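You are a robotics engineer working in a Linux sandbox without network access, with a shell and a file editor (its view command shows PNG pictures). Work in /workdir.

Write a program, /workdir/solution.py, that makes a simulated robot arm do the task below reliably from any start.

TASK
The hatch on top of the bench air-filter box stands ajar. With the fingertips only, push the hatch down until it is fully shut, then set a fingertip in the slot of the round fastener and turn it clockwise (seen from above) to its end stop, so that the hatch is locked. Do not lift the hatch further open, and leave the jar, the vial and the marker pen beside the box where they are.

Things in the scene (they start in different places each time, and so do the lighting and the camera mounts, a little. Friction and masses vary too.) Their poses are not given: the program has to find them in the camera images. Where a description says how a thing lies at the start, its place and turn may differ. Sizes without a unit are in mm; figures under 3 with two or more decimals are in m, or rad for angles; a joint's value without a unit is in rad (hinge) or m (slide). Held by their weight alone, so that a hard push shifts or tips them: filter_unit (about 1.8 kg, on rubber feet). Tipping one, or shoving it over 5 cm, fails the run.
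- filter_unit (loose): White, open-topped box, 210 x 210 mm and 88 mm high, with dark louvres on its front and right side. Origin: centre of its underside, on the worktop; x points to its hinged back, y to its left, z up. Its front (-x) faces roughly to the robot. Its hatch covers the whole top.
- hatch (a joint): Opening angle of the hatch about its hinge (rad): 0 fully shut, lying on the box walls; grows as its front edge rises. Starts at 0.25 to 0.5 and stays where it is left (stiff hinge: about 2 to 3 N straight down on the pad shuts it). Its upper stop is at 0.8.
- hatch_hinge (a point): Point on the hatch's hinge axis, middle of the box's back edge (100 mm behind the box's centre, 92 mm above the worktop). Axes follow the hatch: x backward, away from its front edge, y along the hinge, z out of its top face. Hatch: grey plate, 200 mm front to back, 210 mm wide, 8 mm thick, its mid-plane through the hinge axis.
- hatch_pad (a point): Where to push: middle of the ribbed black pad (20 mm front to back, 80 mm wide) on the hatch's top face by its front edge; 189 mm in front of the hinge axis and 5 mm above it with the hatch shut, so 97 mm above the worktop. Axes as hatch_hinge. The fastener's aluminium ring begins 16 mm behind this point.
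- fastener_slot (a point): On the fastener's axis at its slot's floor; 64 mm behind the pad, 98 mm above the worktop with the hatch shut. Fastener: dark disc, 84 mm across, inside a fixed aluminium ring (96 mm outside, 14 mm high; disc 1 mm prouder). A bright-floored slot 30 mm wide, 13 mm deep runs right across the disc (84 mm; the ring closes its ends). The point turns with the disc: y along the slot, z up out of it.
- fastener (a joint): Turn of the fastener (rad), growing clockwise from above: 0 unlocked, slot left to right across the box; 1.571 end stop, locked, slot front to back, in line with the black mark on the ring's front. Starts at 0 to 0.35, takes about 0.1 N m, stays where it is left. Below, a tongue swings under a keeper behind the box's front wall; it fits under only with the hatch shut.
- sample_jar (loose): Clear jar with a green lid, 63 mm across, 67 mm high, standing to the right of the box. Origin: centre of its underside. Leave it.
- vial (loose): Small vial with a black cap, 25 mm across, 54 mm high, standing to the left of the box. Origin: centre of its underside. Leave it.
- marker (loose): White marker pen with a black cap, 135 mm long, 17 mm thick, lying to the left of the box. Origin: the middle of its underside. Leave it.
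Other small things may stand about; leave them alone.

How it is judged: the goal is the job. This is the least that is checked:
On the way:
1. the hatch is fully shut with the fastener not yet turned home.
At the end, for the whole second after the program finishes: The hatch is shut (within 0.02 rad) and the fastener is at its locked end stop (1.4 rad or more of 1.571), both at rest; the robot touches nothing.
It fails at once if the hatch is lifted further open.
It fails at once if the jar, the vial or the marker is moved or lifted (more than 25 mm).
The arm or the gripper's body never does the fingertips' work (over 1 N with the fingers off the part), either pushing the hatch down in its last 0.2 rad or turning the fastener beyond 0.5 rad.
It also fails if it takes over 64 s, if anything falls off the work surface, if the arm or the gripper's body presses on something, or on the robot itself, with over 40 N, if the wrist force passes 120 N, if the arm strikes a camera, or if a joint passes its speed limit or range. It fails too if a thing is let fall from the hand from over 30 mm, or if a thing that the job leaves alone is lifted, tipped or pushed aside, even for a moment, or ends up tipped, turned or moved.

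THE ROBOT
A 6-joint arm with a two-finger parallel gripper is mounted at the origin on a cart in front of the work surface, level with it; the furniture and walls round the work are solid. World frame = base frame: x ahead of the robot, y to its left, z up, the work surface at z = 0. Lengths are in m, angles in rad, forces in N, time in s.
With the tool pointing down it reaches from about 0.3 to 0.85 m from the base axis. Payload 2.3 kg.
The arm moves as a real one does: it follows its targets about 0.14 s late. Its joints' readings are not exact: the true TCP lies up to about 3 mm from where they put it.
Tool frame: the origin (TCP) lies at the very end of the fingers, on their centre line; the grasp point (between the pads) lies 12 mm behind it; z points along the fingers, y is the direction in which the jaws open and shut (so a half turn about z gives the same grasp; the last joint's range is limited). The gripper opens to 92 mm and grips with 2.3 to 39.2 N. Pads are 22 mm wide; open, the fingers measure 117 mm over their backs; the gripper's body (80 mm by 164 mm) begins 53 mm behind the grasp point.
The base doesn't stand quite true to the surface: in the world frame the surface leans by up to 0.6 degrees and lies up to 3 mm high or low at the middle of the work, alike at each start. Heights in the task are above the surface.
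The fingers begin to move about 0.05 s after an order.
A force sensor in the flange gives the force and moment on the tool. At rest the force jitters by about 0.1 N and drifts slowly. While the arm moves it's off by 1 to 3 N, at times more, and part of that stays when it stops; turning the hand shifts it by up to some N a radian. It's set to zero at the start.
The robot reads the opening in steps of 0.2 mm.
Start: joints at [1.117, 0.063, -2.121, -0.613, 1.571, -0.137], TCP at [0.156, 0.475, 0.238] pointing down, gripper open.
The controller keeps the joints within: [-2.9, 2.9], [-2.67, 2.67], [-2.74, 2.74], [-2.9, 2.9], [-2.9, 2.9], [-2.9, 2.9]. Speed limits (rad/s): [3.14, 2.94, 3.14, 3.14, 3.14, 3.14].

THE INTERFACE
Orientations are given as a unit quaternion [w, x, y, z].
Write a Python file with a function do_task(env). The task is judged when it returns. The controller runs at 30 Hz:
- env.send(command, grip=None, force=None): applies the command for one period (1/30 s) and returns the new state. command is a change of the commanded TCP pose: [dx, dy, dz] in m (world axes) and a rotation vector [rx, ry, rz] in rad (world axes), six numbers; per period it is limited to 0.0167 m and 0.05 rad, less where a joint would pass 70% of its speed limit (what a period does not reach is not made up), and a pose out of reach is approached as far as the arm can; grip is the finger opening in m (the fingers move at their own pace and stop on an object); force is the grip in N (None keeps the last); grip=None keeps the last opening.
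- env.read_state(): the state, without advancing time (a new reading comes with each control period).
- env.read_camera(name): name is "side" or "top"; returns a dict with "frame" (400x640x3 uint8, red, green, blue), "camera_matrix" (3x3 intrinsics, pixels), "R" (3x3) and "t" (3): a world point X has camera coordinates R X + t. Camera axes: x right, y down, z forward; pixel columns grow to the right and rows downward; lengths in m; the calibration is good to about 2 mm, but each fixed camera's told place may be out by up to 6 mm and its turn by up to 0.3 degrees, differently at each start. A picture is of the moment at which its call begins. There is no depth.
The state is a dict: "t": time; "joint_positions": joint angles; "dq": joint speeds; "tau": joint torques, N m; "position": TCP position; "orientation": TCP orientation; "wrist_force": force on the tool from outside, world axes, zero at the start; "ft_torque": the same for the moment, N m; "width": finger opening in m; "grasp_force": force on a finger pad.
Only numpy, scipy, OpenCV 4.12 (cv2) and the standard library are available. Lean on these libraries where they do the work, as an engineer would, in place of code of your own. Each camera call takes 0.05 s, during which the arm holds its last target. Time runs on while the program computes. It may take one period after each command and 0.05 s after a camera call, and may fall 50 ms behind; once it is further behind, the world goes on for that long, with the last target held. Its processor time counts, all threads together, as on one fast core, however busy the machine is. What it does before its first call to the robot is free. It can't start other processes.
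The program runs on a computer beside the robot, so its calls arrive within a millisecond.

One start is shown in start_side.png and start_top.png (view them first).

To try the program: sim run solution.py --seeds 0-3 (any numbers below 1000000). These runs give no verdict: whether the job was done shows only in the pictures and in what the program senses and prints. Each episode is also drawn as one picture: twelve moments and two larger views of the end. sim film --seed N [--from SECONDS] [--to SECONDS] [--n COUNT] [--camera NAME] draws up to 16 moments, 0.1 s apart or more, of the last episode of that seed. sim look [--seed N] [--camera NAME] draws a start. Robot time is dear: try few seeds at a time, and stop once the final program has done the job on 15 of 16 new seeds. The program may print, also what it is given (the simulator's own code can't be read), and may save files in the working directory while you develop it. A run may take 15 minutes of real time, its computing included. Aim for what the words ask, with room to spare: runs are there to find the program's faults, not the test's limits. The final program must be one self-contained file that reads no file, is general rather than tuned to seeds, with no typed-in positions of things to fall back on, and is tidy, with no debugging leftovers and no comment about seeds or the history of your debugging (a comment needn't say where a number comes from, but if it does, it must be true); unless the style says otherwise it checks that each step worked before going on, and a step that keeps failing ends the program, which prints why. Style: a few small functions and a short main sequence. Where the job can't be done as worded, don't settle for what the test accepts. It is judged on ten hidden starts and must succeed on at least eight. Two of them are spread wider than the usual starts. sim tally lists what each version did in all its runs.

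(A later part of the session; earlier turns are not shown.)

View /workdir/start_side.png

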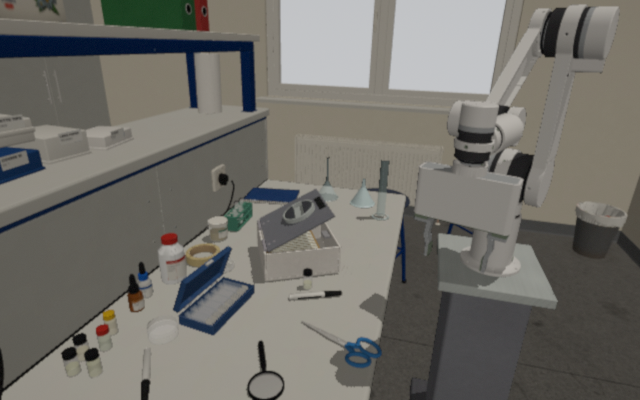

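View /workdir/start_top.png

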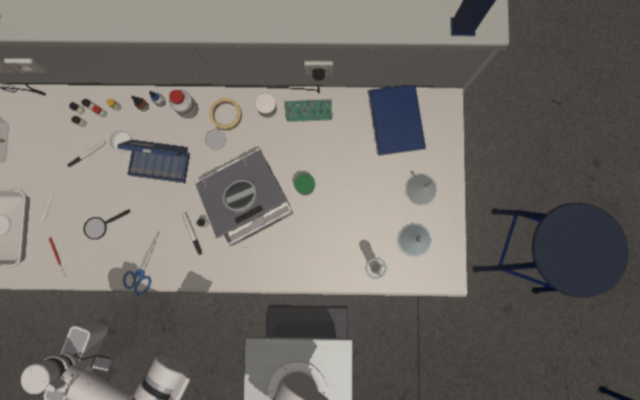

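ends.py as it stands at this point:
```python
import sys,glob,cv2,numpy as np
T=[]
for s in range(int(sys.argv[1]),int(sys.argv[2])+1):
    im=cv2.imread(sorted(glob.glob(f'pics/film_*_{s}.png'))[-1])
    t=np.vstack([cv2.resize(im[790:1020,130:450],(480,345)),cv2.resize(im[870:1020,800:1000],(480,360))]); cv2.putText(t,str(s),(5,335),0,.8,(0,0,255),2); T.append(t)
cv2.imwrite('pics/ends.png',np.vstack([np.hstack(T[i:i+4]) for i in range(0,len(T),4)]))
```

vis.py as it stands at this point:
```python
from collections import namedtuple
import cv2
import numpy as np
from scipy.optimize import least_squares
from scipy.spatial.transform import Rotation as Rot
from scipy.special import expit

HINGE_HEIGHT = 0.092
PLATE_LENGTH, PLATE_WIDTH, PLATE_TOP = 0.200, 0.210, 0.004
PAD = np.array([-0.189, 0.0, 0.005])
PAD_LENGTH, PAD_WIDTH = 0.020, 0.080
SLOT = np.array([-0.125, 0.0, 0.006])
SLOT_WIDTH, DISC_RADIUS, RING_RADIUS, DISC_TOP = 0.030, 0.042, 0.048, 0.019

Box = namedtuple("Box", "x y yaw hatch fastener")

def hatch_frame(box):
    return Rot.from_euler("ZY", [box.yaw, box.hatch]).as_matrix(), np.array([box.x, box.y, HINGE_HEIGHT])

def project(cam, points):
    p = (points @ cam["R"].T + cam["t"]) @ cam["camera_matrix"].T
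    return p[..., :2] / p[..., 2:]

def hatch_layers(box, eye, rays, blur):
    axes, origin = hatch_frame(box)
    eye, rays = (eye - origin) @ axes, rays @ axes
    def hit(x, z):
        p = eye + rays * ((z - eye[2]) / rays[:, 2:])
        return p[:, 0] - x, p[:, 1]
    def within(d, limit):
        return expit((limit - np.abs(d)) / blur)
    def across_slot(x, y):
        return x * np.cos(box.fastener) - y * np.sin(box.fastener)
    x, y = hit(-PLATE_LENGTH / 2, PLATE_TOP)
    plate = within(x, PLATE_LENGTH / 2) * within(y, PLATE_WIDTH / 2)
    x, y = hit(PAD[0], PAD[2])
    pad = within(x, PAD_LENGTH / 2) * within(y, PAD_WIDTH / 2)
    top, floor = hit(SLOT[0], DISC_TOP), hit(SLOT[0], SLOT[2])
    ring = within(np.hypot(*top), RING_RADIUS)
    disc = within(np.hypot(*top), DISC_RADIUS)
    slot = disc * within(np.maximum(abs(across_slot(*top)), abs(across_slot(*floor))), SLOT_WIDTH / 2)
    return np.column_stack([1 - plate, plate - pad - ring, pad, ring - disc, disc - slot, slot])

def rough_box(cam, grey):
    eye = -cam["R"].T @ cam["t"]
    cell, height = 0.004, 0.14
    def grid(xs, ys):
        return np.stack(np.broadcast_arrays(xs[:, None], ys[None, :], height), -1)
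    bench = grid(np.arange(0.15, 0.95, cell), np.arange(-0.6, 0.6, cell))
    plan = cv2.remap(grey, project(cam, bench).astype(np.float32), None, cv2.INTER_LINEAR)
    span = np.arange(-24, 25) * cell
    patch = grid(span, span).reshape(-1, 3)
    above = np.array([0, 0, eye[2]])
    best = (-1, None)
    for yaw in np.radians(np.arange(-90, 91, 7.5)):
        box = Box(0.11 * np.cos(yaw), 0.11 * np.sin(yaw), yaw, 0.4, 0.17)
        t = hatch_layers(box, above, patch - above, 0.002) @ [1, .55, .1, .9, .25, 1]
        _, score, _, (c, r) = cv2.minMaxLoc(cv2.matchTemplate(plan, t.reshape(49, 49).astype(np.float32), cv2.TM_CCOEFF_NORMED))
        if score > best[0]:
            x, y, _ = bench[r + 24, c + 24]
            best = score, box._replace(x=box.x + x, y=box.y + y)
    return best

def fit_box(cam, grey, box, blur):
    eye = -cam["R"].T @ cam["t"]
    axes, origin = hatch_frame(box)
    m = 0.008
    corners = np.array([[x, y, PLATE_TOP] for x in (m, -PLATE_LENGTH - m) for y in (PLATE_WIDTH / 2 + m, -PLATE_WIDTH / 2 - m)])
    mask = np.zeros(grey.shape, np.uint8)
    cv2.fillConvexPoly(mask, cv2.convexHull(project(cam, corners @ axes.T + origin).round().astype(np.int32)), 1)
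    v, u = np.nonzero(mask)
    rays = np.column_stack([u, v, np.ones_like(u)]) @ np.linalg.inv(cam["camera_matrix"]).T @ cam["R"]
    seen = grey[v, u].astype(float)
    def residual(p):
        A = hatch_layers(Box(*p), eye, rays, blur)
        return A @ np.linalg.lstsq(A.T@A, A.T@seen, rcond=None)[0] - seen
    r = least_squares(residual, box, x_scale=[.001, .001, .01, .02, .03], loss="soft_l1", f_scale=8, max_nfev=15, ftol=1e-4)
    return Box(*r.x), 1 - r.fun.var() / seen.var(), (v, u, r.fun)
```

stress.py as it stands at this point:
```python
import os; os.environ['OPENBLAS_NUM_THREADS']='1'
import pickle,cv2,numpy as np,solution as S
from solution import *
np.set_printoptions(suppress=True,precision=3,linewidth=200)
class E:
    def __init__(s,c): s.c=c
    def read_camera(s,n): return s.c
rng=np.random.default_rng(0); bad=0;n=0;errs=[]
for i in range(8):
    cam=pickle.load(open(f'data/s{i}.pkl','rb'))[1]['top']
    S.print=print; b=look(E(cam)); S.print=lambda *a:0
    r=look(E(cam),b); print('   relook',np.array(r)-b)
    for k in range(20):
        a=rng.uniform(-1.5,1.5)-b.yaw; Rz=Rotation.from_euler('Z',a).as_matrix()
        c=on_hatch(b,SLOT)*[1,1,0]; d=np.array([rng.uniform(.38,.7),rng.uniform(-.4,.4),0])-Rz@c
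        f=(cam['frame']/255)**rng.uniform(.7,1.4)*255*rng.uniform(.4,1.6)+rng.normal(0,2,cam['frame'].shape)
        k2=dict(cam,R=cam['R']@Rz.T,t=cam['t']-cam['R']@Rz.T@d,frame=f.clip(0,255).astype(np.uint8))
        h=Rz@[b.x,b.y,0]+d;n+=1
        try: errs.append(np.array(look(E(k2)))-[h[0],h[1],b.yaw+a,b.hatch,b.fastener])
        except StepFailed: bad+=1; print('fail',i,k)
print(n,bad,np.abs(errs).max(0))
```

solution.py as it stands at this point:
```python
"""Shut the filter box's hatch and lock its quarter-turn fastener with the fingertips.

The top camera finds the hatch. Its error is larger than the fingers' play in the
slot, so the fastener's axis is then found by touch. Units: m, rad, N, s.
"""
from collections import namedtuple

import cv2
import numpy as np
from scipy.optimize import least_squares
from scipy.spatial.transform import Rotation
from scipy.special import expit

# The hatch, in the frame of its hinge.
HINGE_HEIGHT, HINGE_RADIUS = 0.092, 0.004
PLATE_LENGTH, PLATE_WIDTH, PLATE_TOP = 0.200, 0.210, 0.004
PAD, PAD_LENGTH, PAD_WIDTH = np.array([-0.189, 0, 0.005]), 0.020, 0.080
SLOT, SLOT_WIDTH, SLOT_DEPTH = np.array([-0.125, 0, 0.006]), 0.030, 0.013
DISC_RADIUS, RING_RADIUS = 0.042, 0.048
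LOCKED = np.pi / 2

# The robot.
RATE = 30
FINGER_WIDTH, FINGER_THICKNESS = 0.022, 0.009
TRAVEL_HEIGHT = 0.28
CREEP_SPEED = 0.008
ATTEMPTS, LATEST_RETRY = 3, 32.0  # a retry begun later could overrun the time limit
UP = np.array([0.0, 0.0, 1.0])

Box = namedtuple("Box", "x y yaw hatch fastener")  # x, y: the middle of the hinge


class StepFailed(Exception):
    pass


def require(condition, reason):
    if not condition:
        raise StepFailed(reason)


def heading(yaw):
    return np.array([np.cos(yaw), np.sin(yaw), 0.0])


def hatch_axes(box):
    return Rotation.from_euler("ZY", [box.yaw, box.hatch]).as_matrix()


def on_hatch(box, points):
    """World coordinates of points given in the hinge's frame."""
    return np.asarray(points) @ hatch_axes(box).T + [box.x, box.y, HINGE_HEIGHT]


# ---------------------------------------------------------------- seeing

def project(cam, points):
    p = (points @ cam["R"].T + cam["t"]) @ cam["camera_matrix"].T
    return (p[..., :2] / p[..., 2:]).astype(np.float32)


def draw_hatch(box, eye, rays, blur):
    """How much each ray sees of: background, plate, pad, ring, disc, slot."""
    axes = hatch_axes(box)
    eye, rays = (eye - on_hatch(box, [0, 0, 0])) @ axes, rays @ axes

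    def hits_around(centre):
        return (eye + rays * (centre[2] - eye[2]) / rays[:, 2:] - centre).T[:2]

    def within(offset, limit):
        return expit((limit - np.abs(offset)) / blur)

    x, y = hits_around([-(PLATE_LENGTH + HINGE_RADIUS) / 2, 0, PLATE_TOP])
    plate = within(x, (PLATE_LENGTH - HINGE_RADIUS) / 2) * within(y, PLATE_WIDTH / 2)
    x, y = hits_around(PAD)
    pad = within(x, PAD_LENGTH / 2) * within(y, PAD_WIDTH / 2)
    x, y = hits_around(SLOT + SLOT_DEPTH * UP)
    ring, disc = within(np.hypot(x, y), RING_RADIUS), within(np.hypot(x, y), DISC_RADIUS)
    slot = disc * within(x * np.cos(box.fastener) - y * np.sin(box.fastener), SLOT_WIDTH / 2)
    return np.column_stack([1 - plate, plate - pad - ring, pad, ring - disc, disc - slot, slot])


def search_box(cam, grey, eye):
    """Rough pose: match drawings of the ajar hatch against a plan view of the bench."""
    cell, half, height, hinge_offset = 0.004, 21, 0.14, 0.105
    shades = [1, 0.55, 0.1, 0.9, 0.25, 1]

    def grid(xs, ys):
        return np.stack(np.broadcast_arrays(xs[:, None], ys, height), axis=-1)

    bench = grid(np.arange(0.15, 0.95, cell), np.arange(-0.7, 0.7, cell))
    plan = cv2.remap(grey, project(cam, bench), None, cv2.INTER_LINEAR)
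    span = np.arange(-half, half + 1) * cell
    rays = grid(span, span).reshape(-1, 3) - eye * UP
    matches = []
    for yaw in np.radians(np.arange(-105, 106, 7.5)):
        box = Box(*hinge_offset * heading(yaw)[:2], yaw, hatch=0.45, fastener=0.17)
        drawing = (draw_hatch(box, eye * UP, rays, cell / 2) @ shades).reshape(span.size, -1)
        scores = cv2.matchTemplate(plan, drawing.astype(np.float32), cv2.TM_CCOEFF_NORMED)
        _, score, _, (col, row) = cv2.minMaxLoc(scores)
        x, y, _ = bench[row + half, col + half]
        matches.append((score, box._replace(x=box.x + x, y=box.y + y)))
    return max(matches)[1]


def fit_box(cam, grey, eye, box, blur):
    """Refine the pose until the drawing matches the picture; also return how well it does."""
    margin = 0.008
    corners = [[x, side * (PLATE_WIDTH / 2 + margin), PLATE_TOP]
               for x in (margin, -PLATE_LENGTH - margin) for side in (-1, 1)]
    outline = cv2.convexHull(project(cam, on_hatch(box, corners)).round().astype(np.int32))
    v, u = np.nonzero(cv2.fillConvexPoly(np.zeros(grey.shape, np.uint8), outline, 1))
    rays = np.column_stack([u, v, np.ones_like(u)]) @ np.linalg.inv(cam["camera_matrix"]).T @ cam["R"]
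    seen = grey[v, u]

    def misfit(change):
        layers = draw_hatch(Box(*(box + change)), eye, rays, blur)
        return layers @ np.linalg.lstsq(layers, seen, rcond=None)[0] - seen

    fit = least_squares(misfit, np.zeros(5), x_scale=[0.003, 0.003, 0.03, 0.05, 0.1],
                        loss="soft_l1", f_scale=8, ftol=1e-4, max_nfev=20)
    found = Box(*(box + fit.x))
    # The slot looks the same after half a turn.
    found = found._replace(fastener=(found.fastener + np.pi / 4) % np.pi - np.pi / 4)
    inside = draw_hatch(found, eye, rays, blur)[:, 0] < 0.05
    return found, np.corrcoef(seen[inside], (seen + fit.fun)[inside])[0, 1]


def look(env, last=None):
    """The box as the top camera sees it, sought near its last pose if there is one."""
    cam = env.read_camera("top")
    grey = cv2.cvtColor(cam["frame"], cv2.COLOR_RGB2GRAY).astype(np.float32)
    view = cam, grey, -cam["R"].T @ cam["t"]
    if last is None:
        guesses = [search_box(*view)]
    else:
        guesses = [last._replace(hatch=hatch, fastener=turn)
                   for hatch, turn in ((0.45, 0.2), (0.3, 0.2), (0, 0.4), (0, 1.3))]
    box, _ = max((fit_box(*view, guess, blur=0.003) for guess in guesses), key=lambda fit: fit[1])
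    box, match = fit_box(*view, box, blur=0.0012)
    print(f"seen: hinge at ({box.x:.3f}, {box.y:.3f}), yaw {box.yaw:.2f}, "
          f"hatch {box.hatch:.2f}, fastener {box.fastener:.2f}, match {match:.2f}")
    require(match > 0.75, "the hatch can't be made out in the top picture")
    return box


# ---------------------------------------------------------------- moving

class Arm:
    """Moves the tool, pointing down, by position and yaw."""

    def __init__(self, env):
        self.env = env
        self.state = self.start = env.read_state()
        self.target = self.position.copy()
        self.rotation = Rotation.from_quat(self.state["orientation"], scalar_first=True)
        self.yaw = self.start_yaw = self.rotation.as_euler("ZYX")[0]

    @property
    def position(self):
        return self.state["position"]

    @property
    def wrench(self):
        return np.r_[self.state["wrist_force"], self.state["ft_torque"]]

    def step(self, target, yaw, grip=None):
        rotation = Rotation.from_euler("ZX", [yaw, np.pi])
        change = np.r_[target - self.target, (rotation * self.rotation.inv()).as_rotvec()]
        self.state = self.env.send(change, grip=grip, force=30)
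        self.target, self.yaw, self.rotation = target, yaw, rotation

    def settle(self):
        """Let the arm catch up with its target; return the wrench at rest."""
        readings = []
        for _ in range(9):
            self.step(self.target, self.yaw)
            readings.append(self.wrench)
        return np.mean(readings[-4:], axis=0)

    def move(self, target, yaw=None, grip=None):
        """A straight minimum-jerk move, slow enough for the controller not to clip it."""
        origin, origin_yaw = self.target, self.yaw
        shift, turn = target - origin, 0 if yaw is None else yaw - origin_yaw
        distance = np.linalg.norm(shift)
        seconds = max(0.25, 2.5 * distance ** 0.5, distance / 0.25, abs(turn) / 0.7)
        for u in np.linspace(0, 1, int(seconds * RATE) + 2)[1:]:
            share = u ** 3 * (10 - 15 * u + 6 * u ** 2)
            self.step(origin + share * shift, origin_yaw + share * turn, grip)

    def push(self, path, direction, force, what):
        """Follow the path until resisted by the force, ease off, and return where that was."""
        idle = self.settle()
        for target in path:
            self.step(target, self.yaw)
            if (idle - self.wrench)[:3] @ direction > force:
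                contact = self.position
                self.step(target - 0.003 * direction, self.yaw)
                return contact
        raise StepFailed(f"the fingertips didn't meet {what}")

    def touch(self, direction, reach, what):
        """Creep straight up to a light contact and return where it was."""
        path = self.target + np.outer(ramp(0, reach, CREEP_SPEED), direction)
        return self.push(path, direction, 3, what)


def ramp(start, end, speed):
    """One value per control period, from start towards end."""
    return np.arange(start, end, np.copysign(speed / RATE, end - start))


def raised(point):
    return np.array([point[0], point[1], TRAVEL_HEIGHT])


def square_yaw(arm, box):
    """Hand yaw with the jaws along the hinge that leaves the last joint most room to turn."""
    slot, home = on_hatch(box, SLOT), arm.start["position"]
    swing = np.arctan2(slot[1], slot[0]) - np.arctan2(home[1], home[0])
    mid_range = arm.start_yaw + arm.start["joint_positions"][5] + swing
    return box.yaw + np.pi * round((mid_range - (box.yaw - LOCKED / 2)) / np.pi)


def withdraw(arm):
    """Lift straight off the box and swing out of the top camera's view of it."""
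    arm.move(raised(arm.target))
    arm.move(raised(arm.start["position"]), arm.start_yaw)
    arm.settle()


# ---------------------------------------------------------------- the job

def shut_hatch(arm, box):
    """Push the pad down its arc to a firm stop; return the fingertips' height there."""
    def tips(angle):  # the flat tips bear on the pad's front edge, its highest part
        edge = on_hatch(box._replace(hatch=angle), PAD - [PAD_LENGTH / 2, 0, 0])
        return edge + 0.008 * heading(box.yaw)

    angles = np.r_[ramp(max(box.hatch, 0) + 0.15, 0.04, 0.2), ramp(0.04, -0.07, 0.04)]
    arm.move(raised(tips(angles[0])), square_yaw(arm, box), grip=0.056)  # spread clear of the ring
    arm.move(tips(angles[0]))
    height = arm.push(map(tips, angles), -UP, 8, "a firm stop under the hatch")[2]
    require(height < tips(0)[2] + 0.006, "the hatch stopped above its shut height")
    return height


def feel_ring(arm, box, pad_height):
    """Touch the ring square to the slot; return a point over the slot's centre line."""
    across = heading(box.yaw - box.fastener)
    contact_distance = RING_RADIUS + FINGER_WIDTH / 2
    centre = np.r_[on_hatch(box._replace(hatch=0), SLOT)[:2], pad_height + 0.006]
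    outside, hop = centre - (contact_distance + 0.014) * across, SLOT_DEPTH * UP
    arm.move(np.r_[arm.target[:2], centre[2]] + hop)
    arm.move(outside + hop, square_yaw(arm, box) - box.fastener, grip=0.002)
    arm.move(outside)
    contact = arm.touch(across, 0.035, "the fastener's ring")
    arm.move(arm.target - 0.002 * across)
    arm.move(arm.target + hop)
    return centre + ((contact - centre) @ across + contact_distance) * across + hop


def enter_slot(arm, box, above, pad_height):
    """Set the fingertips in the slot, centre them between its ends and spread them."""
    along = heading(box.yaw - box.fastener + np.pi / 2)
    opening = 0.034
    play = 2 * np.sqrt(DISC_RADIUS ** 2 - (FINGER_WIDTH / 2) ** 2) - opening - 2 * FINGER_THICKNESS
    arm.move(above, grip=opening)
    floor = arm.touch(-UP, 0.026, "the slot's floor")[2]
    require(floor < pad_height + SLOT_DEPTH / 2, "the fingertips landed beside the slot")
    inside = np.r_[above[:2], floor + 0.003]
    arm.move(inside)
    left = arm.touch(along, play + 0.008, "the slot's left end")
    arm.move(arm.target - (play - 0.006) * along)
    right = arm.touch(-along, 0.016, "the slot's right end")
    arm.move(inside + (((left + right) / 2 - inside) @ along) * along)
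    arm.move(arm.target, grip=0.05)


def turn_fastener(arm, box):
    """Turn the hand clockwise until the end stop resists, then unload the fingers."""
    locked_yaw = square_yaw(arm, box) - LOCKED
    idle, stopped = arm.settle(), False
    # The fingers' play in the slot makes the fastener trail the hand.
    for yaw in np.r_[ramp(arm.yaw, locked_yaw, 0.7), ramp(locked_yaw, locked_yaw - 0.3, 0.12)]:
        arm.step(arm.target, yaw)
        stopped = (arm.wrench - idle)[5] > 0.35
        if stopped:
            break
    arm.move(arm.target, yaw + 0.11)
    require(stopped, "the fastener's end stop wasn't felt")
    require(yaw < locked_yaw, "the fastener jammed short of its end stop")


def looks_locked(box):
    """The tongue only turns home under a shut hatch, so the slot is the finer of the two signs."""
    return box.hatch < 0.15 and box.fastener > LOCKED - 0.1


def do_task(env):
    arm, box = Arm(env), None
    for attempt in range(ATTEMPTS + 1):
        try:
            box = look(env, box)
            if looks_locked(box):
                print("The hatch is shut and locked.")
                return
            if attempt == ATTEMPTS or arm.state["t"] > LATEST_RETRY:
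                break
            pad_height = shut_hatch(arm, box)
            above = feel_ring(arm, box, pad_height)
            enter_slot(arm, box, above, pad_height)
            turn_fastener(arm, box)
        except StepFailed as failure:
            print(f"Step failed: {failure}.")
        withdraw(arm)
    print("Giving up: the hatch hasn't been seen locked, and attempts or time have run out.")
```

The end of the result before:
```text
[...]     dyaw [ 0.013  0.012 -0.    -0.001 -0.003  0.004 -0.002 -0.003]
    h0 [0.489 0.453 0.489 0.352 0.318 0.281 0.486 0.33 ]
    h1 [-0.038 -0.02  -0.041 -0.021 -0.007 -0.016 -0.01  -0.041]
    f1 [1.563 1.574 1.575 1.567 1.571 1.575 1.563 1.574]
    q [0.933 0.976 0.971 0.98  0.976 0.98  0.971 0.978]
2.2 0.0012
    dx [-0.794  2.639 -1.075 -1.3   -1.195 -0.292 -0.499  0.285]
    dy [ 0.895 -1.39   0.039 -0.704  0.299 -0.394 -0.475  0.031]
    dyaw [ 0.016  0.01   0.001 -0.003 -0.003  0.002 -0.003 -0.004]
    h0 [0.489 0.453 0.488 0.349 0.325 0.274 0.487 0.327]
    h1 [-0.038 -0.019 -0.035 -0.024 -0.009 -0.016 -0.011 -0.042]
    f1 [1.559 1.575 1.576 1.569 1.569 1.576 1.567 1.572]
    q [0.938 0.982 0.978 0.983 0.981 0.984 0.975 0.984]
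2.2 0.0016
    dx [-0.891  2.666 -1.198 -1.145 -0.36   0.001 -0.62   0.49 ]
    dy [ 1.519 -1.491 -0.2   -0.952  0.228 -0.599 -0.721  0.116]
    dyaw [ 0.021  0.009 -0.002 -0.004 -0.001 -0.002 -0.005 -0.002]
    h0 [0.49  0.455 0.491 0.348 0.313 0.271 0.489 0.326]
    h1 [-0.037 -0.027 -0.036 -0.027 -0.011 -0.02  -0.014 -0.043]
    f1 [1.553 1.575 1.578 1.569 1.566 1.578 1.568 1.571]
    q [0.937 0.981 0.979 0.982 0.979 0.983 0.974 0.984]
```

```bash
cd /workdir; python3 - <<'E'
s=open('solution.py').read()
def rep(a,b):
    global s
    assert s.count(a)==1,a
    s=s.replace(a,b)
a=s.index('def draw_hatch'); b=s.index('# ---------------------------------------------------------------- moving')
s=s[:a]+'''def draw_hatch(box, eye, rays, blur):
    """How much each ray sees of: plate, pad, ring wall, ring top, disc, slot wall, slot floor."""
    axes = hatch_axes(box)
    eye, rays = (eye - on_hatch(box, [0, 0, 0])) @ axes, rays @ axes

    def hits_around(centre):
        return (eye + rays * (centre[2] - eye[2]) / rays[:, 2:] - centre).T[:2]

    def within(offset, limit):
        return expit((limit - np.abs(offset)) / blur)

    def fastener_section(height):
        x, y = hits_around(SLOT + height * UP)
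        radius, across = np.hypot(x, y), x * np.cos(box.fastener) - y * np.sin(box.fastener)
        return within(radius, RING_RADIUS), within(radius, DISC_RADIUS), within(across, SLOT_WIDTH / 2)

    x, y = hits_around(PAD)
    pad = within(x, PAD_LENGTH / 2) * within(y, PAD_WIDTH / 2)
    ring, disc, mouth = fastener_section(SLOT_DEPTH)
    foot, _, floor = fastener_section(0)
    whole, floor = np.maximum(ring, foot), np.minimum(mouth, floor)
    return np.column_stack([1 - pad - whole, pad, whole - ring, ring - disc,
                            disc * (1 - mouth), disc * (mouth - floor), disc * floor])


def search_box(cam, grey, eye):
    """Rough pose: match drawings of the ajar hatch against a plan view of the bench."""
    cell, half, height, hinge_offset = 0.004, 18, 0.15, 0.11
    shades = [0.55, 0.1, 0.6, 0.9, 0.25, 0.3, 1]

    def grid(xs, ys):
        return np.stack(np.broadcast_arrays(xs[:, None], ys, height), axis=-1)

    bench = grid(np.arange(0.15, 0.95, cell), np.arange(-0.7, 0.7, cell))
    plan = cv2.remap(grey, project(cam, bench), None, cv2.INTER_LINEAR)
    span = np.arange(-half, half + 1) * cell
    rays = grid(span, span).reshape(-1, 3) - eye * UP
    matches = []
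    for yaw in np.radians(np.arange(-105, 106, 7.5)):
        box = Box(*hinge_offset * heading(yaw)[:2], yaw, hatch=0.45, fastener=0.17)
        drawing = (draw_hatch(box, eye * UP, rays, cell / 2) @ shades).reshape(span.size, -1)
        scores = cv2.matchTemplate(plan, drawing.astype(np.float32), cv2.TM_CCOEFF_NORMED)
        _, score, _, (col, row) = cv2.minMaxLoc(scores)
        x, y, _ = bench[row + half, col + half]
        matches.append((score, box._replace(x=box.x + x, y=box.y + y)))
    return max(matches)[1]


def fit_box(cam, grey, eye, box, blur):
    """Refine the pose until the drawing matches the picture; also return how well it does."""
    outline = project(cam, on_hatch(box, FIT_PATCH)).round().astype(np.int32)
    v, u = np.nonzero(cv2.fillConvexPoly(np.zeros(grey.shape, np.uint8), outline, 1))
    require(u.size > 500, "the hatch isn't in the top picture")
    rays = np.column_stack([u, v, np.ones_like(u)]) @ np.linalg.inv(cam["camera_matrix"]).T @ cam["R"]
    seen = grey[v, u]

    def misfit(change):
        layers = draw_hatch(Box(*(box + change)), eye, rays, blur)
        return layers @ np.linalg.lstsq(layers, seen, rcond=None)[0] - seen

    fit = least_squares(misfit, np.zeros(5), x_scale=[0.003, 0.003, 0.03, 0.05, 0.1],
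                        loss="soft_l1", f_scale=8, ftol=1e-4, max_nfev=20)
    found = Box(*(box + fit.x))
    turn = (found.fastener + np.pi / 4) % np.pi - np.pi / 4  # a half turn looks the same
    return found._replace(fastener=turn), np.corrcoef(seen, seen + fit.fun)[0, 1]


def look(env, last=None):
    """The box as the top camera sees it, sought near its last pose if there is one."""
    cam = env.read_camera("top")
    grey = cv2.cvtColor(cam["frame"], cv2.COLOR_RGB2GRAY).astype(np.float32)
    view = cam, grey, -cam["R"].T @ cam["t"]
    if last is None:
        guesses = [search_box(*view)]
    else:
        guesses = [last] + [last._replace(hatch=hatch, fastener=turn)
                            for hatch, turn in ((0.25, 0.2), (0, 0.4), (0, 1.3))]
    box, match = max((fit_box(*view, guess, 0.003) for guess in guesses), key=lambda fit: fit[1])
    for blur in (0.002, 0.0012):
        box, match = fit_box(*view, box, blur)
    print(f"Seen: hinge at ({box.x:.3f}, {box.y:.3f}), yaw {box.yaw:.2f}, "
          f"hatch {box.hatch:.2f}, fastener {box.fastener:.2f}, match {match:.2f}.")
    require(match > 0.85, "the hatch can't be made out in the top picture")
    return box


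'''+s[b:]
rep('HINGE_HEIGHT, HINGE_RADIUS = 0.092, 0.004\nPLATE_LENGTH, PLATE_WIDTH, PLATE_TOP = 0.200, 0.210, 0.004\n','HINGE_HEIGHT = 0.092\n')
rep('LOCKED = np.pi / 2\n','''LOCKED = np.pi / 2
# The plate round the pad and fastener; its outline is left out, as shadows can mimic it.
FIT_PATCH = [[-0.055, 0.07, 0.004], [-0.055, -0.07, 0.004], [-0.199, -0.07, 0.004], [-0.199, 0.07, 0.004]]
''')
rep('import namedtuple','import deque, namedtuple')
rep('''    idle, stopped = arm.settle(), False
''','''    torques = deque([arm.settle()[5]], maxlen=12)  # recent ones only: turning shifts the sensor's zero
    stopped = False
''')
rep('''        stopped = (arm.wrench - idle)[5] > 0.35
''','''        torques.append(arm.wrench[5])
        stopped = torques[-1] - torques[0] > 0.32
''')
open('solution.py','w').write(s)
E
sed -i 's/for i in range(8):/for i in [*range(20),100,101,102,103]:/; s/range(20):$/range(12):/; s/; print(.   relook.,np.array(r)-b)/; assert np.abs(np.array(r)-b).max()<.02/' stress.py; python3 stress.py
python3 - <<'E'
import glob,pickle
from solution import *
class E:
    def __init__(s,c): s.c=c
    def read_camera(s,n): return s.c
for f in sorted(glob.glob('data/log*')):
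    c=pickle.load(open(f,'rb'))[1]; print(looks_locked(look(E(c[1]),look(E(c[0])))))
E
```

```text
Seen: hinge at (0.654, 0.021), yaw 0.20, hatch 0.47, fastener 0.20, match 0.98.
Seen: hinge at (0.605, 0.192), yaw 0.31, hatch 0.26, fastener 0.13, match 0.99.
Seen: hinge at (0.564, -0.182), yaw -0.42, hatch 0.50, fastener 0.25, match 0.96.
Seen: hinge at (0.575, -0.230), yaw 0.21, hatch 0.30, fastener 0.22, match 0.99.
Seen: hinge at (0.703, -0.036), yaw 0.03, hatch 0.50, fastener 0.34, match 0.98.
Seen: hinge at (0.587, 0.033), yaw -0.32, hatch 0.35, fastener 0.17, match 0.99.
Seen: hinge at (0.654, -0.099), yaw -0.35, hatch 0.20, fastener 0.07, match 0.99.
Seen: hinge at (0.677, -0.098), yaw -0.77, hatch 0.50, fastener 0.29, match 0.98.
Seen: hinge at (0.620, 0.026), yaw -0.25, hatch 0.30, fastener 0.20, match 0.99.
Seen: hinge at (0.633, -0.246), yaw -0.28, hatch 0.29, fastener 0.25, match 0.99.
Seen: hinge at (0.665, -0.030), yaw -0.10, hatch 0.28, fastener 0.26, match 0.99.
Seen: hinge at (0.627, 0.031), yaw -0.40, hatch 0.41, fastener 0.18, match 0.95.
Seen: hinge at (0.621, 0.016), yaw -0.15, hatch 0.35, fastener 0.32, match 0.99.
Seen: hinge at (0.711, 0.000), yaw -0.07, hatch 0.35, fastener 0.04, match 0.99.
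Seen: hinge at (0.694, -0.053), yaw 0.29, hatch 0.32, fastener 0.23, match 0.98.
Seen: hinge at (0.619, 0.087), yaw -0.42, hatch 0.32, fastener 0.07, match 0.99.
Seen: hinge at (0.618, 0.030), yaw -0.09, hatch 0.40, fastener 0.05, match 0.99.
Seen: hinge at (0.616, -0.256), yaw -0.30, hatch 0.37, fastener 0.22, match 0.99.
Seen: hinge at (0.683, -0.098), yaw -0.38, hatch 0.45, fastener 0.25, match 0.98.
Seen: hinge at (0.675, 0.085), yaw -0.00, hatch 0.35, fastener 0.16, match 0.99.
Seen: hinge at (0.693, 0.117), yaw 0.21, hatch 0.49, fastener 0.17, match 0.98.
Seen: hinge at (0.678, -0.090), yaw -0.04, hatch 0.33, fastener 0.12, match 0.98.
Seen: hinge at (0.668, -0.135), yaw -0.14, hatch 0.46, fastener 0.07, match 0.98.
Seen: hinge at (0.629, -0.219), yaw -0.20, hatch 0.30, fastener 0.02, match 0.99.
288 0 [0.001 0.001 0.004 0.019 0.018]
Seen: hinge at (0.564, -0.182), yaw -0.42, hatch 0.50, fastener 0.25, match 0.96.
Seen: hinge at (0.565, -0.185), yaw -0.43, hatch -0.05, fastener 1.56, match 0.96.
True
Seen: hinge at (0.654, 0.021), yaw 0.20, hatch 0.47, fastener 0.20, match 0.98.
Seen: hinge at (0.653, 0.021), yaw 0.19, hatch -0.03, fastener 1.57, match 0.99.
True
Seen: hinge at (0.703, -0.036), yaw 0.03, hatch 0.50, fastener 0.34, match 0.98.
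Seen: hinge at (0.707, -0.037), yaw 0.02, hatch -0.05, fastener 1.58, match 0.99.
True
Seen: hinge at (0.587, 0.033), yaw -0.32, hatch 0.35, fastener 0.17, match 0.99.
Seen: hinge at (0.589, 0.033), yaw -0.32, hatch -0.03, fastener 1.57, match 0.99.
True
Seen: hinge at (0.575, -0.230), yaw 0.21, hatch 0.30, fastener 0.22, match 0.99.
Seen: hinge at (0.575, -0.230), yaw 0.21, hatch -0.01, fastener 1.57, match 0.99.
True
Seen: hinge at (0.605, 0.192), yaw 0.31, hatch 0.26, fastener 0.13, match 0.99.
Seen: hinge at (0.606, 0.191), yaw 0.30, hatch -0.03, fastener 1.57, match 0.99.
True
Seen: hinge at (0.677, -0.098), yaw -0.77, hatch 0.50, fastener 0.29, match 0.98.
Seen: hinge at (0.678, -0.099), yaw -0.78, hatch -0.02, fastener 1.56, match 0.99.
True
Seen: hinge at (0.678, -0.090), yaw -0.04, hatch 0.33, fastener 0.12, match 0.98.
Seen: hinge at (0.679, -0.090), yaw -0.03, hatch -0.04, fastener 1.57, match 0.99.
True
```

```bash
cd /workdir; sim run solution.py --seeds 200-203 | grep -v drawn
```

```text
seed 200: ran (32.12 s, 0.23 s of it while the program computed)
  peaks (forces smoothed over 0.04 s; joint_speed as a share of its limit): {'wrist_N': 16.41, 'joint_speed': 0.35}
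  printed:
    Seen: hinge at (0.609, 0.008), yaw -0.53, hatch 0.24, fastener 0.15, match 0.99.
    Seen: hinge at (0.608, 0.008), yaw -0.53, hatch -0.01, fastener 1.57, match 0.99.
    The hatch is shut and locked.
seed 201: ran (30.82 s, 0.18 s of it while the program computed)
  peaks (forces smoothed over 0.04 s; joint_speed as a share of its limit): {'wrist_N': 18.4, 'joint_speed': 0.34}
  printed:
    Seen: hinge at (0.703, 0.026), yaw -0.17, hatch 0.25, fastener 0.07, match 0.99.
    Seen: hinge at (0.702, 0.026), yaw -0.17, hatch -0.02, fastener 1.57, match 0.99.
    The hatch is shut and locked.
seed 202: ran (30.55 s, 0.18 s of it while the program computed)
  peaks (forces smoothed over 0.04 s; joint_speed as a share of its limit): {'wrist_N': 15.29, 'joint_speed': 0.36}
  printed:
    Seen: hinge at (0.707, -0.088), yaw -0.22, hatch 0.24, fastener 0.15, match 0.99.
    Seen: hinge at (0.706, -0.087), yaw -0.22, hatch -0.01, fastener 1.57, match 0.99.
    The hatch is shut and locked.
seed 203: ran (33.11 s, 0.17 s of it while the program computed)
  peaks (forces smoothed over 0.04 s; joint_speed as a share of its limit): {'wrist_N': 15.92, 'joint_speed': 0.35}
  printed:
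    Seen: hinge at (0.683, -0.101), yaw -0.52, hatch 0.39, fastener 0.01, match 0.97.
    Seen: hinge at (0.686, -0.103), yaw -0.53, hatch -0.07, fastener 1.57, match 0.98.
    The hatch is shut and locked.
4 run
```

```bash
cd /workdir; sim run solution.py --seeds 204-209 | grep -v drawn; python3 ends.py 200 207
```

View /workdir/pics/ends.png

```text
seed 204: ran (32.11 s, 0.24 s of it while the program computed)
  peaks (forces smoothed over 0.04 s; joint_speed as a share of its limit): {'wrist_N': 16.33, 'joint_speed': 0.39}
  printed:
    Seen: hinge at (0.592, 0.031), yaw -0.14, hatch 0.42, fastener 0.06, match 0.97.
    Seen: hinge at (0.597, 0.030), yaw -0.16, hatch -0.06, fastener 1.57, match 0.99.
    The hatch is shut and locked.
seed 205: ran (31.46 s, 0.19 s of it while the program computed)
  peaks (forces smoothed over 0.04 s; joint_speed as a share of its limit): {'wrist_N': 16.47, 'joint_speed': 0.42}
  printed:
    Seen: hinge at (0.594, -0.057), yaw 0.14, hatch 0.36, fastener 0.07, match 0.96.
    Seen: hinge at (0.596, -0.057), yaw 0.14, hatch -0.02, fastener 1.55, match 0.93.
    The hatch is shut and locked.
seed 206: ran (32.6 s, 0.2 s of it while the program computed)
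  peaks (forces smoothed over 0.04 s; joint_speed as a share of its limit): {'wrist_N': 16.05, 'joint_speed': 0.39}
  printed:
    Seen: hinge at (0.619, -0.066), yaw -0.05, hatch 0.46, fastener 0.20, match 0.97.
    Seen: hinge at (0.623, -0.063), yaw -0.03, hatch -0.11, fastener 1.60, match 0.96.
    The hatch is shut and locked.
seed 207: ran (31.92 s, 0.22 s of it while the program computed)
  peaks (forces smoothed over 0.04 s; joint_speed as a share of its limit): {'wrist_N': 20.09, 'joint_speed': 0.39}
  printed:
    Seen: hinge at (0.645, -0.124), yaw -0.36, hatch 0.23, fastener 0.24, match 0.98.
    Seen: hinge at (0.646, -0.123), yaw -0.36, hatch -0.04, fastener 1.56, match 0.95.
    The hatch is shut and locked.
seed 208: ran (32.12 s, 0.18 s of it while the program computed)
  peaks (forces smoothed over 0.04 s; joint_speed as a share of its limit): {'wrist_N': 18.17, 'joint_speed': 0.34}
  printed:
    Seen: hinge at (0.646, 0.106), yaw 0.03, hatch 0.46, fastener 0.08, match 0.98.
    Seen: hinge at (0.649, 0.105), yaw 0.02, hatch -0.03, fastener 1.55, match 0.99.
    The hatch is shut and locked.
seed 209: ran (33.51 s, 0.11 s of it while the program computed)
  peaks (forces smoothed over 0.04 s; joint_speed as a share of its limit): {'wrist_N': 16.51, 'joint_speed': 0.38}
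  printed:
    Seen: hinge at (0.633, -0.165), yaw -0.54, hatch 0.43, fastener 0.03, match 0.99.
    Seen: hinge at (0.634, -0.166), yaw -0.55, hatch -0.02, fastener 1.57, match 0.99.
    The hatch is shut and locked.
6 run
```

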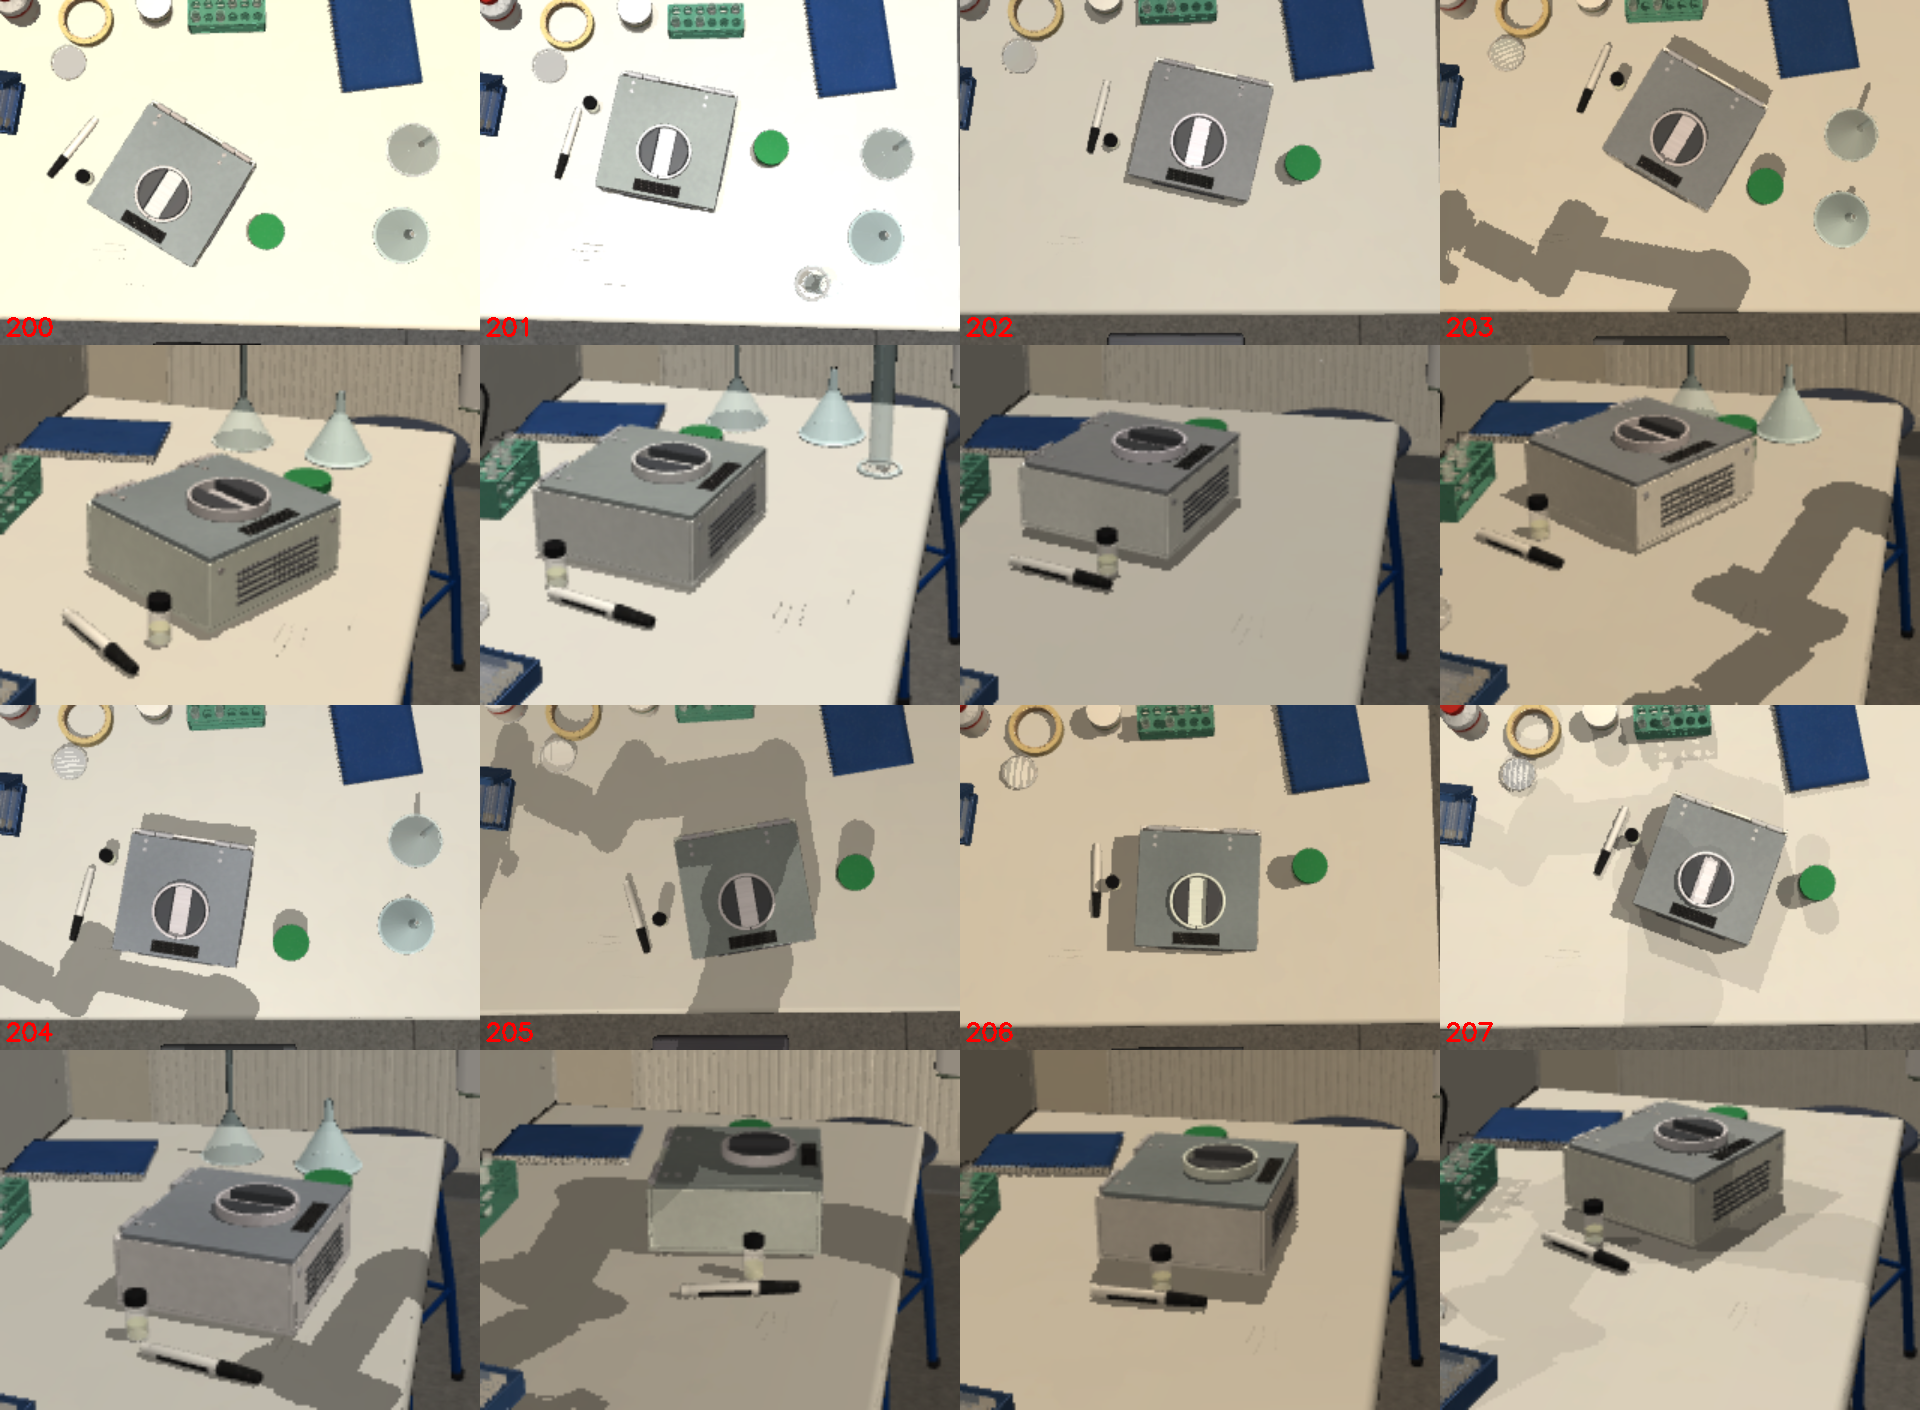

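```bash
cd /workdir; cat > shadow.py <<'E'
import os; os.environ['OPENBLAS_NUM_THREADS']='1'
import pickle,cv2,numpy as np,solution as S
from solution import *
np.set_printoptions(suppress=True,precision=3,linewidth=200)
class E:
    def __init__(s,c): s.c=c
    def read_camera(s,n): return s.c
msg=[];S.print=msg.append;S.require=lambda *a:0
rng=np.random.default_rng(1); v,u=np.mgrid[:400,:640]
for dark in (.7,.6,.5):
  R=[]
  for i in range(20):
    cam=pickle.load(open(f'data/s{i}.pkl','rb'))[1]['top']; b=look(E(cam)); c=project(cam,on_hatch(b,SLOT))
    for k in range(5):
        a=rng.uniform(0,6.28); d=(u-c[0])*np.cos(a)+(v-c[1])*np.sin(a)-rng.uniform(-25,25)
        m=1-(1-dark)*expit(d/.5)*expit((60-d)/.5)
        r=look(E(dict(cam,frame=(cam['frame']*m[...,None]).astype(np.uint8))))
        R.append([*(np.array(r)-b),float(msg[-1].split()[-1][:-1])])
  R=np.array(R); e=np.hypot(R[:,0],R[:,1])
  print(dark,'match pct',np.percentile(R[:,5],[0,10,50]),'rejected',(R[:,5]<=.85).sum(),'err>8mm',(e>.008).sum(),'p95',np.percentile(abs(R[:,:5]),95,axis=0),'max',abs(R[:,:5]).max(0),'match of bad',R[e>.015,5])
E
python3 shadow.py
```

```text
0.7 match pct [0.8   0.84  0.895] rejected 16 err>8mm 0 p95 [0.004 0.003 0.028 0.05  0.032] max [0.005 0.005 0.043 0.076 0.046] match of bad []
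0.6 match pct [0.67 0.75 0.86] rejected 47 err>8mm 3 p95 [0.004 0.005 0.032 0.056 0.047] max [0.029 0.084 0.796 0.401 0.791] match of bad [0.67]
0.5 match pct [0.54 0.67 0.77] rejected 76 err>8mm 31 p95 [0.16  0.525 1.029 0.29  0.341] max [0.369 0.717 1.955 0.462 1.33 ] match of bad [0.82 0.82 0.79 0.61 0.75 0.75 0.71 0.68 0.69 0.68 0.82 0.74 0.93 0.83 0.72 0.7  0.68 0.6  0.67 0.67 0.67 0.72 0.68 0.54 0.58 0.66 0.75]
```

```bash
cd /workdir; cp solution.py prev.py; python3 - <<'E'
s=open('solution.py').read()
def rep(a,b):
    global s
    assert s.count(a)==1,a
    s=s.replace(a,b)
a=s.index('def project'); b=s.index('def draw_hatch')
s=s[:a]+'''def grid(xs, ys, z):
    return np.stack(np.broadcast_arrays(xs[:, None], ys, z), axis=-1)


def detail(image, cell):
    """High-pass filter: in log brightness, it leaves nothing of a shadow but its edge."""
    return image - cv2.GaussianBlur(image, (0, 0), 0.006 / cell)


def sample(cam, points):
    """Log brightness of the picture at a grid of world points."""
    p = (points @ cam["R"].T + cam["t"]) @ cam["camera_matrix"].T
    pixels = (p[..., :2] / p[..., 2:]).astype(np.float32)
    grey = cv2.cvtColor(cam["frame"], cv2.COLOR_RGB2GRAY)
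    return np.log(40.0 + cv2.remap(grey, pixels, None, cv2.INTER_LINEAR))


'''+s[b:]
a=s.index('def search_box'); b=s.index('    fit = least_squares')
s=s[:a]+'''def search_box(cam, eye):
    """Rough pose: match drawings of the ajar hatch against a plan view of the bench."""
    cell, half, height, hinge_offset = 0.004, 18, 0.15, 0.11
    shades = [0.6, 0.0, 0.6, 0.9, 0.25, 0.3, 1.0]
    bench = grid(np.arange(0.15, 0.95, cell), np.arange(-0.7, 0.7, cell), height)
    plan = detail(sample(cam, bench), cell).astype(np.float32)
    span = np.arange(-half, half + 1) * cell
    rays = grid(span, span, height).reshape(-1, 3) - eye * UP
    matches = []
    for yaw, hatch in product(np.radians(np.arange(-105, 106, 7.5)), (0.35, 0.6)):
        box = Box(*hinge_offset * heading(yaw)[:2], yaw, hatch, fastener=0.17)
        drawing = (draw_hatch(box, eye * UP, rays, cell / 2) @ shades).reshape(span.size, -1)
        scores = cv2.matchTemplate(plan, detail(drawing, cell).astype(np.float32), cv2.TM_CCOEFF_NORMED)
        _, score, _, (col, row) = cv2.minMaxLoc(scores)
        x, y, _ = bench[row + half, col + half]
        matches.append((score, box._replace(x=box.x + x, y=box.y + y)))
    return [box for _, box in sorted(matches)[-4:]]


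def fit_box(cam, eye, box, blur):
    """Refine the pose until the drawing matches the picture; also return how well it does."""
    cell = 0.0025
    # The patch covers the pad and the fastener, but not the plate's outline, which shadows mimic.
    patch = on_hatch(box, grid(np.arange(-0.199, -0.06, cell), np.arange(-0.065, 0.066, cell), PAD[2]))
    rays = patch.reshape(-1, 3) - eye
    seen = detail(sample(cam, patch), cell).ravel()

    def misfit(change):
        layers = draw_hatch(Box(*(box + change)), eye, rays, blur)
        layers = detail(layers.reshape(*patch.shape[:2], -1), cell).reshape(layers.shape)
        return layers @ np.linalg.lstsq(layers, seen, rcond=1e-6)[0] - seen

'''+s[b:]
rep('f_scale=8','f_scale=0.04')
rep('"""Rough pose: match','"""The likeliest rough poses: match')
rep('''    grey = cv2.cvtColor(cam["frame"], cv2.COLOR_RGB2GRAY).astype(np.float32)
    view = cam, grey, -cam["R"].T @ cam["t"]
''','''    eye = -cam["R"].T @ cam["t"]
''')
rep('[search_box(*view)]','search_box(cam, eye)')
s=s.replace('*view','cam, eye')
a=s.index('# The plate round'); b=s.index('\n# The robot.'); s=s[:a]+s[b:]
rep('import deque, namedtuple\n','import deque, namedtuple\nfrom itertools import product\n')
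rep('guess, 0.003)','guess, 0.0025)')
rep('(0.002, 0.0012)','(0.002, 0.0014)')
rep('match > 0.85','match > 0.7')
open('solution.py','w').write(s)
E
sed -i 's/<=.85/<=.7/; s/c=project(cam,on_hatch(b,SLOT))/c=__import__("prev").project(cam,on_hatch(b,SLOT))/' shadow.py
python3 shadow.py > o1.txt & python3 stress.py > o2.txt 2>&1 &
OPENBLAS_NUM_THREADS=1 python3 - <<'E'
import glob,pickle,time,prev,solution
from solution import *
cv2.setNumThreads(1)
class E:
    def __init__(s,c): s.c=c
    def read_camera(s,n): return s.c
for f in sorted(glob.glob('data/log*')):
    c=pickle.load(open(f,'rb'))[1]; t=time.process_time(); b=look(E(c[0])); print(looks_locked(look(E(c[1]),b)),round(time.process_time()-t,2))
    fr=c[0]['frame'].copy(); cv2.circle(fr,tuple(int(x) for x in prev.project(c[0],on_hatch(b,SLOT))),60,(170,165,160),-1)
    try: look(E(dict(c[0],frame=fr))); print('FALSE ACCEPT')
    except StepFailed: print('  (box painted out: rejected)')
E
wait; cat o1.txt o2.txt
```

```text
Seen: hinge at (0.564, -0.181), yaw -0.42, hatch 0.51, fastener 0.25, match 0.89.
Seen: hinge at (0.566, -0.183), yaw -0.42, hatch -0.04, fastener 1.57, match 0.90.
True 0.49
Seen: hinge at (0.540, -0.120), yaw 0.26, hatch 0.60, fastener 0.17, match nan.
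  (box painted out: rejected)
Seen: hinge at (0.653, 0.021), yaw 0.20, hatch 0.47, fastener 0.21, match 0.91.
Seen: hinge at (0.653, 0.021), yaw 0.19, hatch -0.03, fastener 1.58, match 0.94.
True 0.55
Seen: hinge at (0.663, 0.050), yaw 0.13, hatch 0.35, fastener 0.17, match nan.
  (box painted out: rejected)
Seen: hinge at (0.702, -0.036), yaw 0.03, hatch 0.51, fastener 0.34, match 0.89.
Seen: hinge at (0.706, -0.038), yaw 0.02, hatch -0.04, fastener 1.57, match 0.93.
True 0.65
Seen: hinge at (0.669, 0.007), yaw 0.52, hatch 0.35, fastener 0.17, match nan.
  (box painted out: rejected)
Seen: hinge at (0.586, 0.034), yaw -0.31, hatch 0.37, fastener 0.18, match 0.94.
Seen: hinge at (0.588, 0.032), yaw -0.32, hatch -0.01, fastener 1.56, match 0.94.
True 0.46
Seen: hinge at (0.588, 0.108), yaw 0.26, hatch 0.60, fastener 0.17, match nan.
  (box painted out: rejected)
Seen: hinge at (0.574, -0.230), yaw 0.21, hatch 0.30, fastener 0.23, match 0.95.
Seen: hinge at (0.574, -0.229), yaw 0.21, hatch -0.01, fastener 1.58, match 0.94.
True 0.52
Seen: hinge at (0.539, -0.258), yaw -0.13, hatch 0.35, fastener 0.17, match nan.
  (box painted out: rejected)
Seen: hinge at (0.604, 0.192), yaw 0.31, hatch 0.27, fastener 0.14, match 0.94.
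Seen: hinge at (0.606, 0.191), yaw 0.30, hatch -0.03, fastener 1.57, match 0.96.
True 0.53
Seen: hinge at (0.612, 0.172), yaw 0.26, hatch 0.60, fastener 0.17, match nan.
  (box painted out: rejected)
Seen: hinge at (0.676, -0.097), yaw -0.77, hatch 0.50, fastener 0.30, match 0.92.
Seen: hinge at (0.677, -0.099), yaw -0.78, hatch -0.00, fastener 1.56, match 0.94.
True 0.49
Seen: hinge at (0.691, -0.046), yaw -0.13, hatch 0.35, fastener 0.17, match nan.
  (box painted out: rejected)
Seen: hinge at (0.676, -0.091), yaw -0.04, hatch 0.34, fastener 0.12, match 0.92.
Seen: hinge at (0.678, -0.090), yaw -0.03, hatch -0.03, fastener 1.57, match 0.93.
True 0.6
Seen: hinge at (0.667, -0.110), yaw 0.13, hatch 0.35, fastener 0.17, match nan.
  (box painted out: rejected)
0.7 match pct [0.87 0.89 0.93] rejected 0 err>8mm 0 p95 [0.001 0.001 0.003 0.013 0.008] max [0.002 0.001 0.006 0.02  0.012] match of bad []
0.6 match pct [0.86 0.88 0.92] rejected 0 err>8mm 0 p95 [0.001 0.001 0.006 0.012 0.009] max [0.001 0.001 0.009 0.017 0.026] match of bad []
0.5 match pct [0.83 0.86 0.89] rejected 0 err>8mm 0 p95 [0.001 0.001 0.009 0.019 0.019] max [0.002 0.001 0.011 0.041 0.027] match of bad []
numpy/lib/_function_base_impl.py:3065: RuntimeWarning: invalid value encountered in divide
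  c /= stddev[:, None]
numpy/lib/_function_base_impl.py:3066: RuntimeWarning: invalid value encountered in divide
  c /= stddev[None, :]
Seen: hinge at (0.653, 0.021), yaw 0.20, hatch 0.47, fastener 0.21, match 0.91.
fail 0 2
fail 0 4
fail 0 7
fail 0 9
fail 0 10
Seen: hinge at (0.604, 0.192), yaw 0.31, hatch 0.27, fastener 0.14, match 0.94.
fail 1 4
Seen: hinge at (0.564, -0.181), yaw -0.42, hatch 0.51, fastener 0.25, match 0.89.
fail 2 2
fail 2 8
fail 2 10
fail 2 11
Seen: hinge at (0.574, -0.230), yaw 0.21, hatch 0.30, fastener 0.23, match 0.95.
fail 3 0
fail 3 1
fail 3 8
fail 3 9
Seen: hinge at (0.702, -0.036), yaw 0.03, hatch 0.51, fastener 0.34, match 0.89.
fail 4 0
fail 4 3
fail 4 4
fail 4 8
fail 4 11
Seen: hinge at (0.586, 0.034), yaw -0.31, hatch 0.37, fastener 0.18, match 0.94.
fail 5 0
fail 5 5
fail 5 9
Seen: hinge at (0.654, -0.100), yaw -0.35, hatch 0.18, fastener 0.07, match 0.97.
fail 6 2
fail 6 6
fail 6 7
Seen: hinge at (0.676, -0.097), yaw -0.77, hatch 0.50, fastener 0.30, match 0.92.
fail 7 2
fail 7 5
fail 7 11
Seen: hinge at (0.619, 0.027), yaw -0.24, hatch 0.31, fastener 0.21, match 0.95.
fail 8 2
fail 8 7
fail 8 10
Seen: hinge at (0.632, -0.246), yaw -0.28, hatch 0.30, fastener 0.25, match 0.93.
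fail 9 4
fail 9 5
fail 9 6
fail 9 7
fail 9 10
Seen: hinge at (0.665, -0.030), yaw -0.10, hatch 0.28, fastener 0.26, match 0.96.
fail 10 10
Seen: hinge at (0.626, 0.032), yaw -0.40, hatch 0.41, fastener 0.19, match 0.90.
fail 11 2
fail 11 6
fail 11 10
Seen: hinge at (0.619, 0.016), yaw -0.15, hatch 0.37, fastener 0.33, match 0.93.
Seen: hinge at (0.711, 0.000), yaw -0.07, hatch 0.35, fastener 0.04, match 0.95.
fail 13 0
fail 13 1
fail 13 4
fail 13 5
fail 13 7
fail 13 9
Seen: hinge at (0.693, -0.053), yaw 0.29, hatch 0.33, fastener 0.23, match 0.93.
fail 14 1
fail 14 3
fail 14 6
fail 14 10
fail 14 11
Seen: hinge at (0.619, 0.088), yaw -0.42, hatch 0.32, fastener 0.07, match 0.96.
fail 15 0
fail 15 1
fail 15 3
fail 15 4
fail 15 6
fail 15 9
fail 15 10
fail 15 11
Seen: hinge at (0.617, 0.030), yaw -0.09, hatch 0.41, fastener 0.06, match 0.92.
fail 16 0
fail 16 3
fail 16 4
fail 16 8
fail 16 10
Seen: hinge at (0.616, -0.256), yaw -0.30, hatch 0.36, fastener 0.21, match 0.95.
fail 17 3
fail 17 4
fail 17 5
fail 17 6
fail 17 8
fail 17 11
Seen: hinge at (0.682, -0.097), yaw -0.38, hatch 0.46, fastener 0.25, match 0.91.
fail 18 2
fail 18 6
fail 18 9
fail 18 10
fail 18 11
Seen: hinge at (0.675, 0.086), yaw -0.00, hatch 0.35, fastener 0.17, match 0.95.
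fail 19 8
fail 19 9
fail 19 11
Seen: hinge at (0.693, 0.117), yaw 0.22, hatch 0.49, fastener 0.18, match 0.91.
fail 100 0
fail 100 1
fail 100 3
fail 100 4
fail 100 5
Seen: hinge at (0.676, -0.091), yaw -0.04, hatch 0.34, fastener 0.12, match 0.92.
fail 101 7
Seen: hinge at (0.668, -0.135), yaw -0.14, hatch 0.45, fastener 0.07, match 0.93.
fail 102 1
fail 102 2
fail 102 3
fail 102 7
fail 102 8
fail 102 9
fail 102 11
Seen: hinge at (0.626, -0.218), yaw -0.20, hatch 0.33, fastener 0.02, match 0.93.
fail 103 1
fail 103 2
fail 103 3
fail 103 5
fail 103 6
fail 103 7
fail 103 9
288 98 [0.001 0.002 0.004 0.023 0.007]
numpy/lib/_function_base_impl.py:3065: RuntimeWarning: invalid value encountered in divide
  c /= stddev[:, None]
numpy/lib/_function_base_impl.py:3066: RuntimeWarning: invalid value encountered in divide
  c /= stddev[None, :]
```

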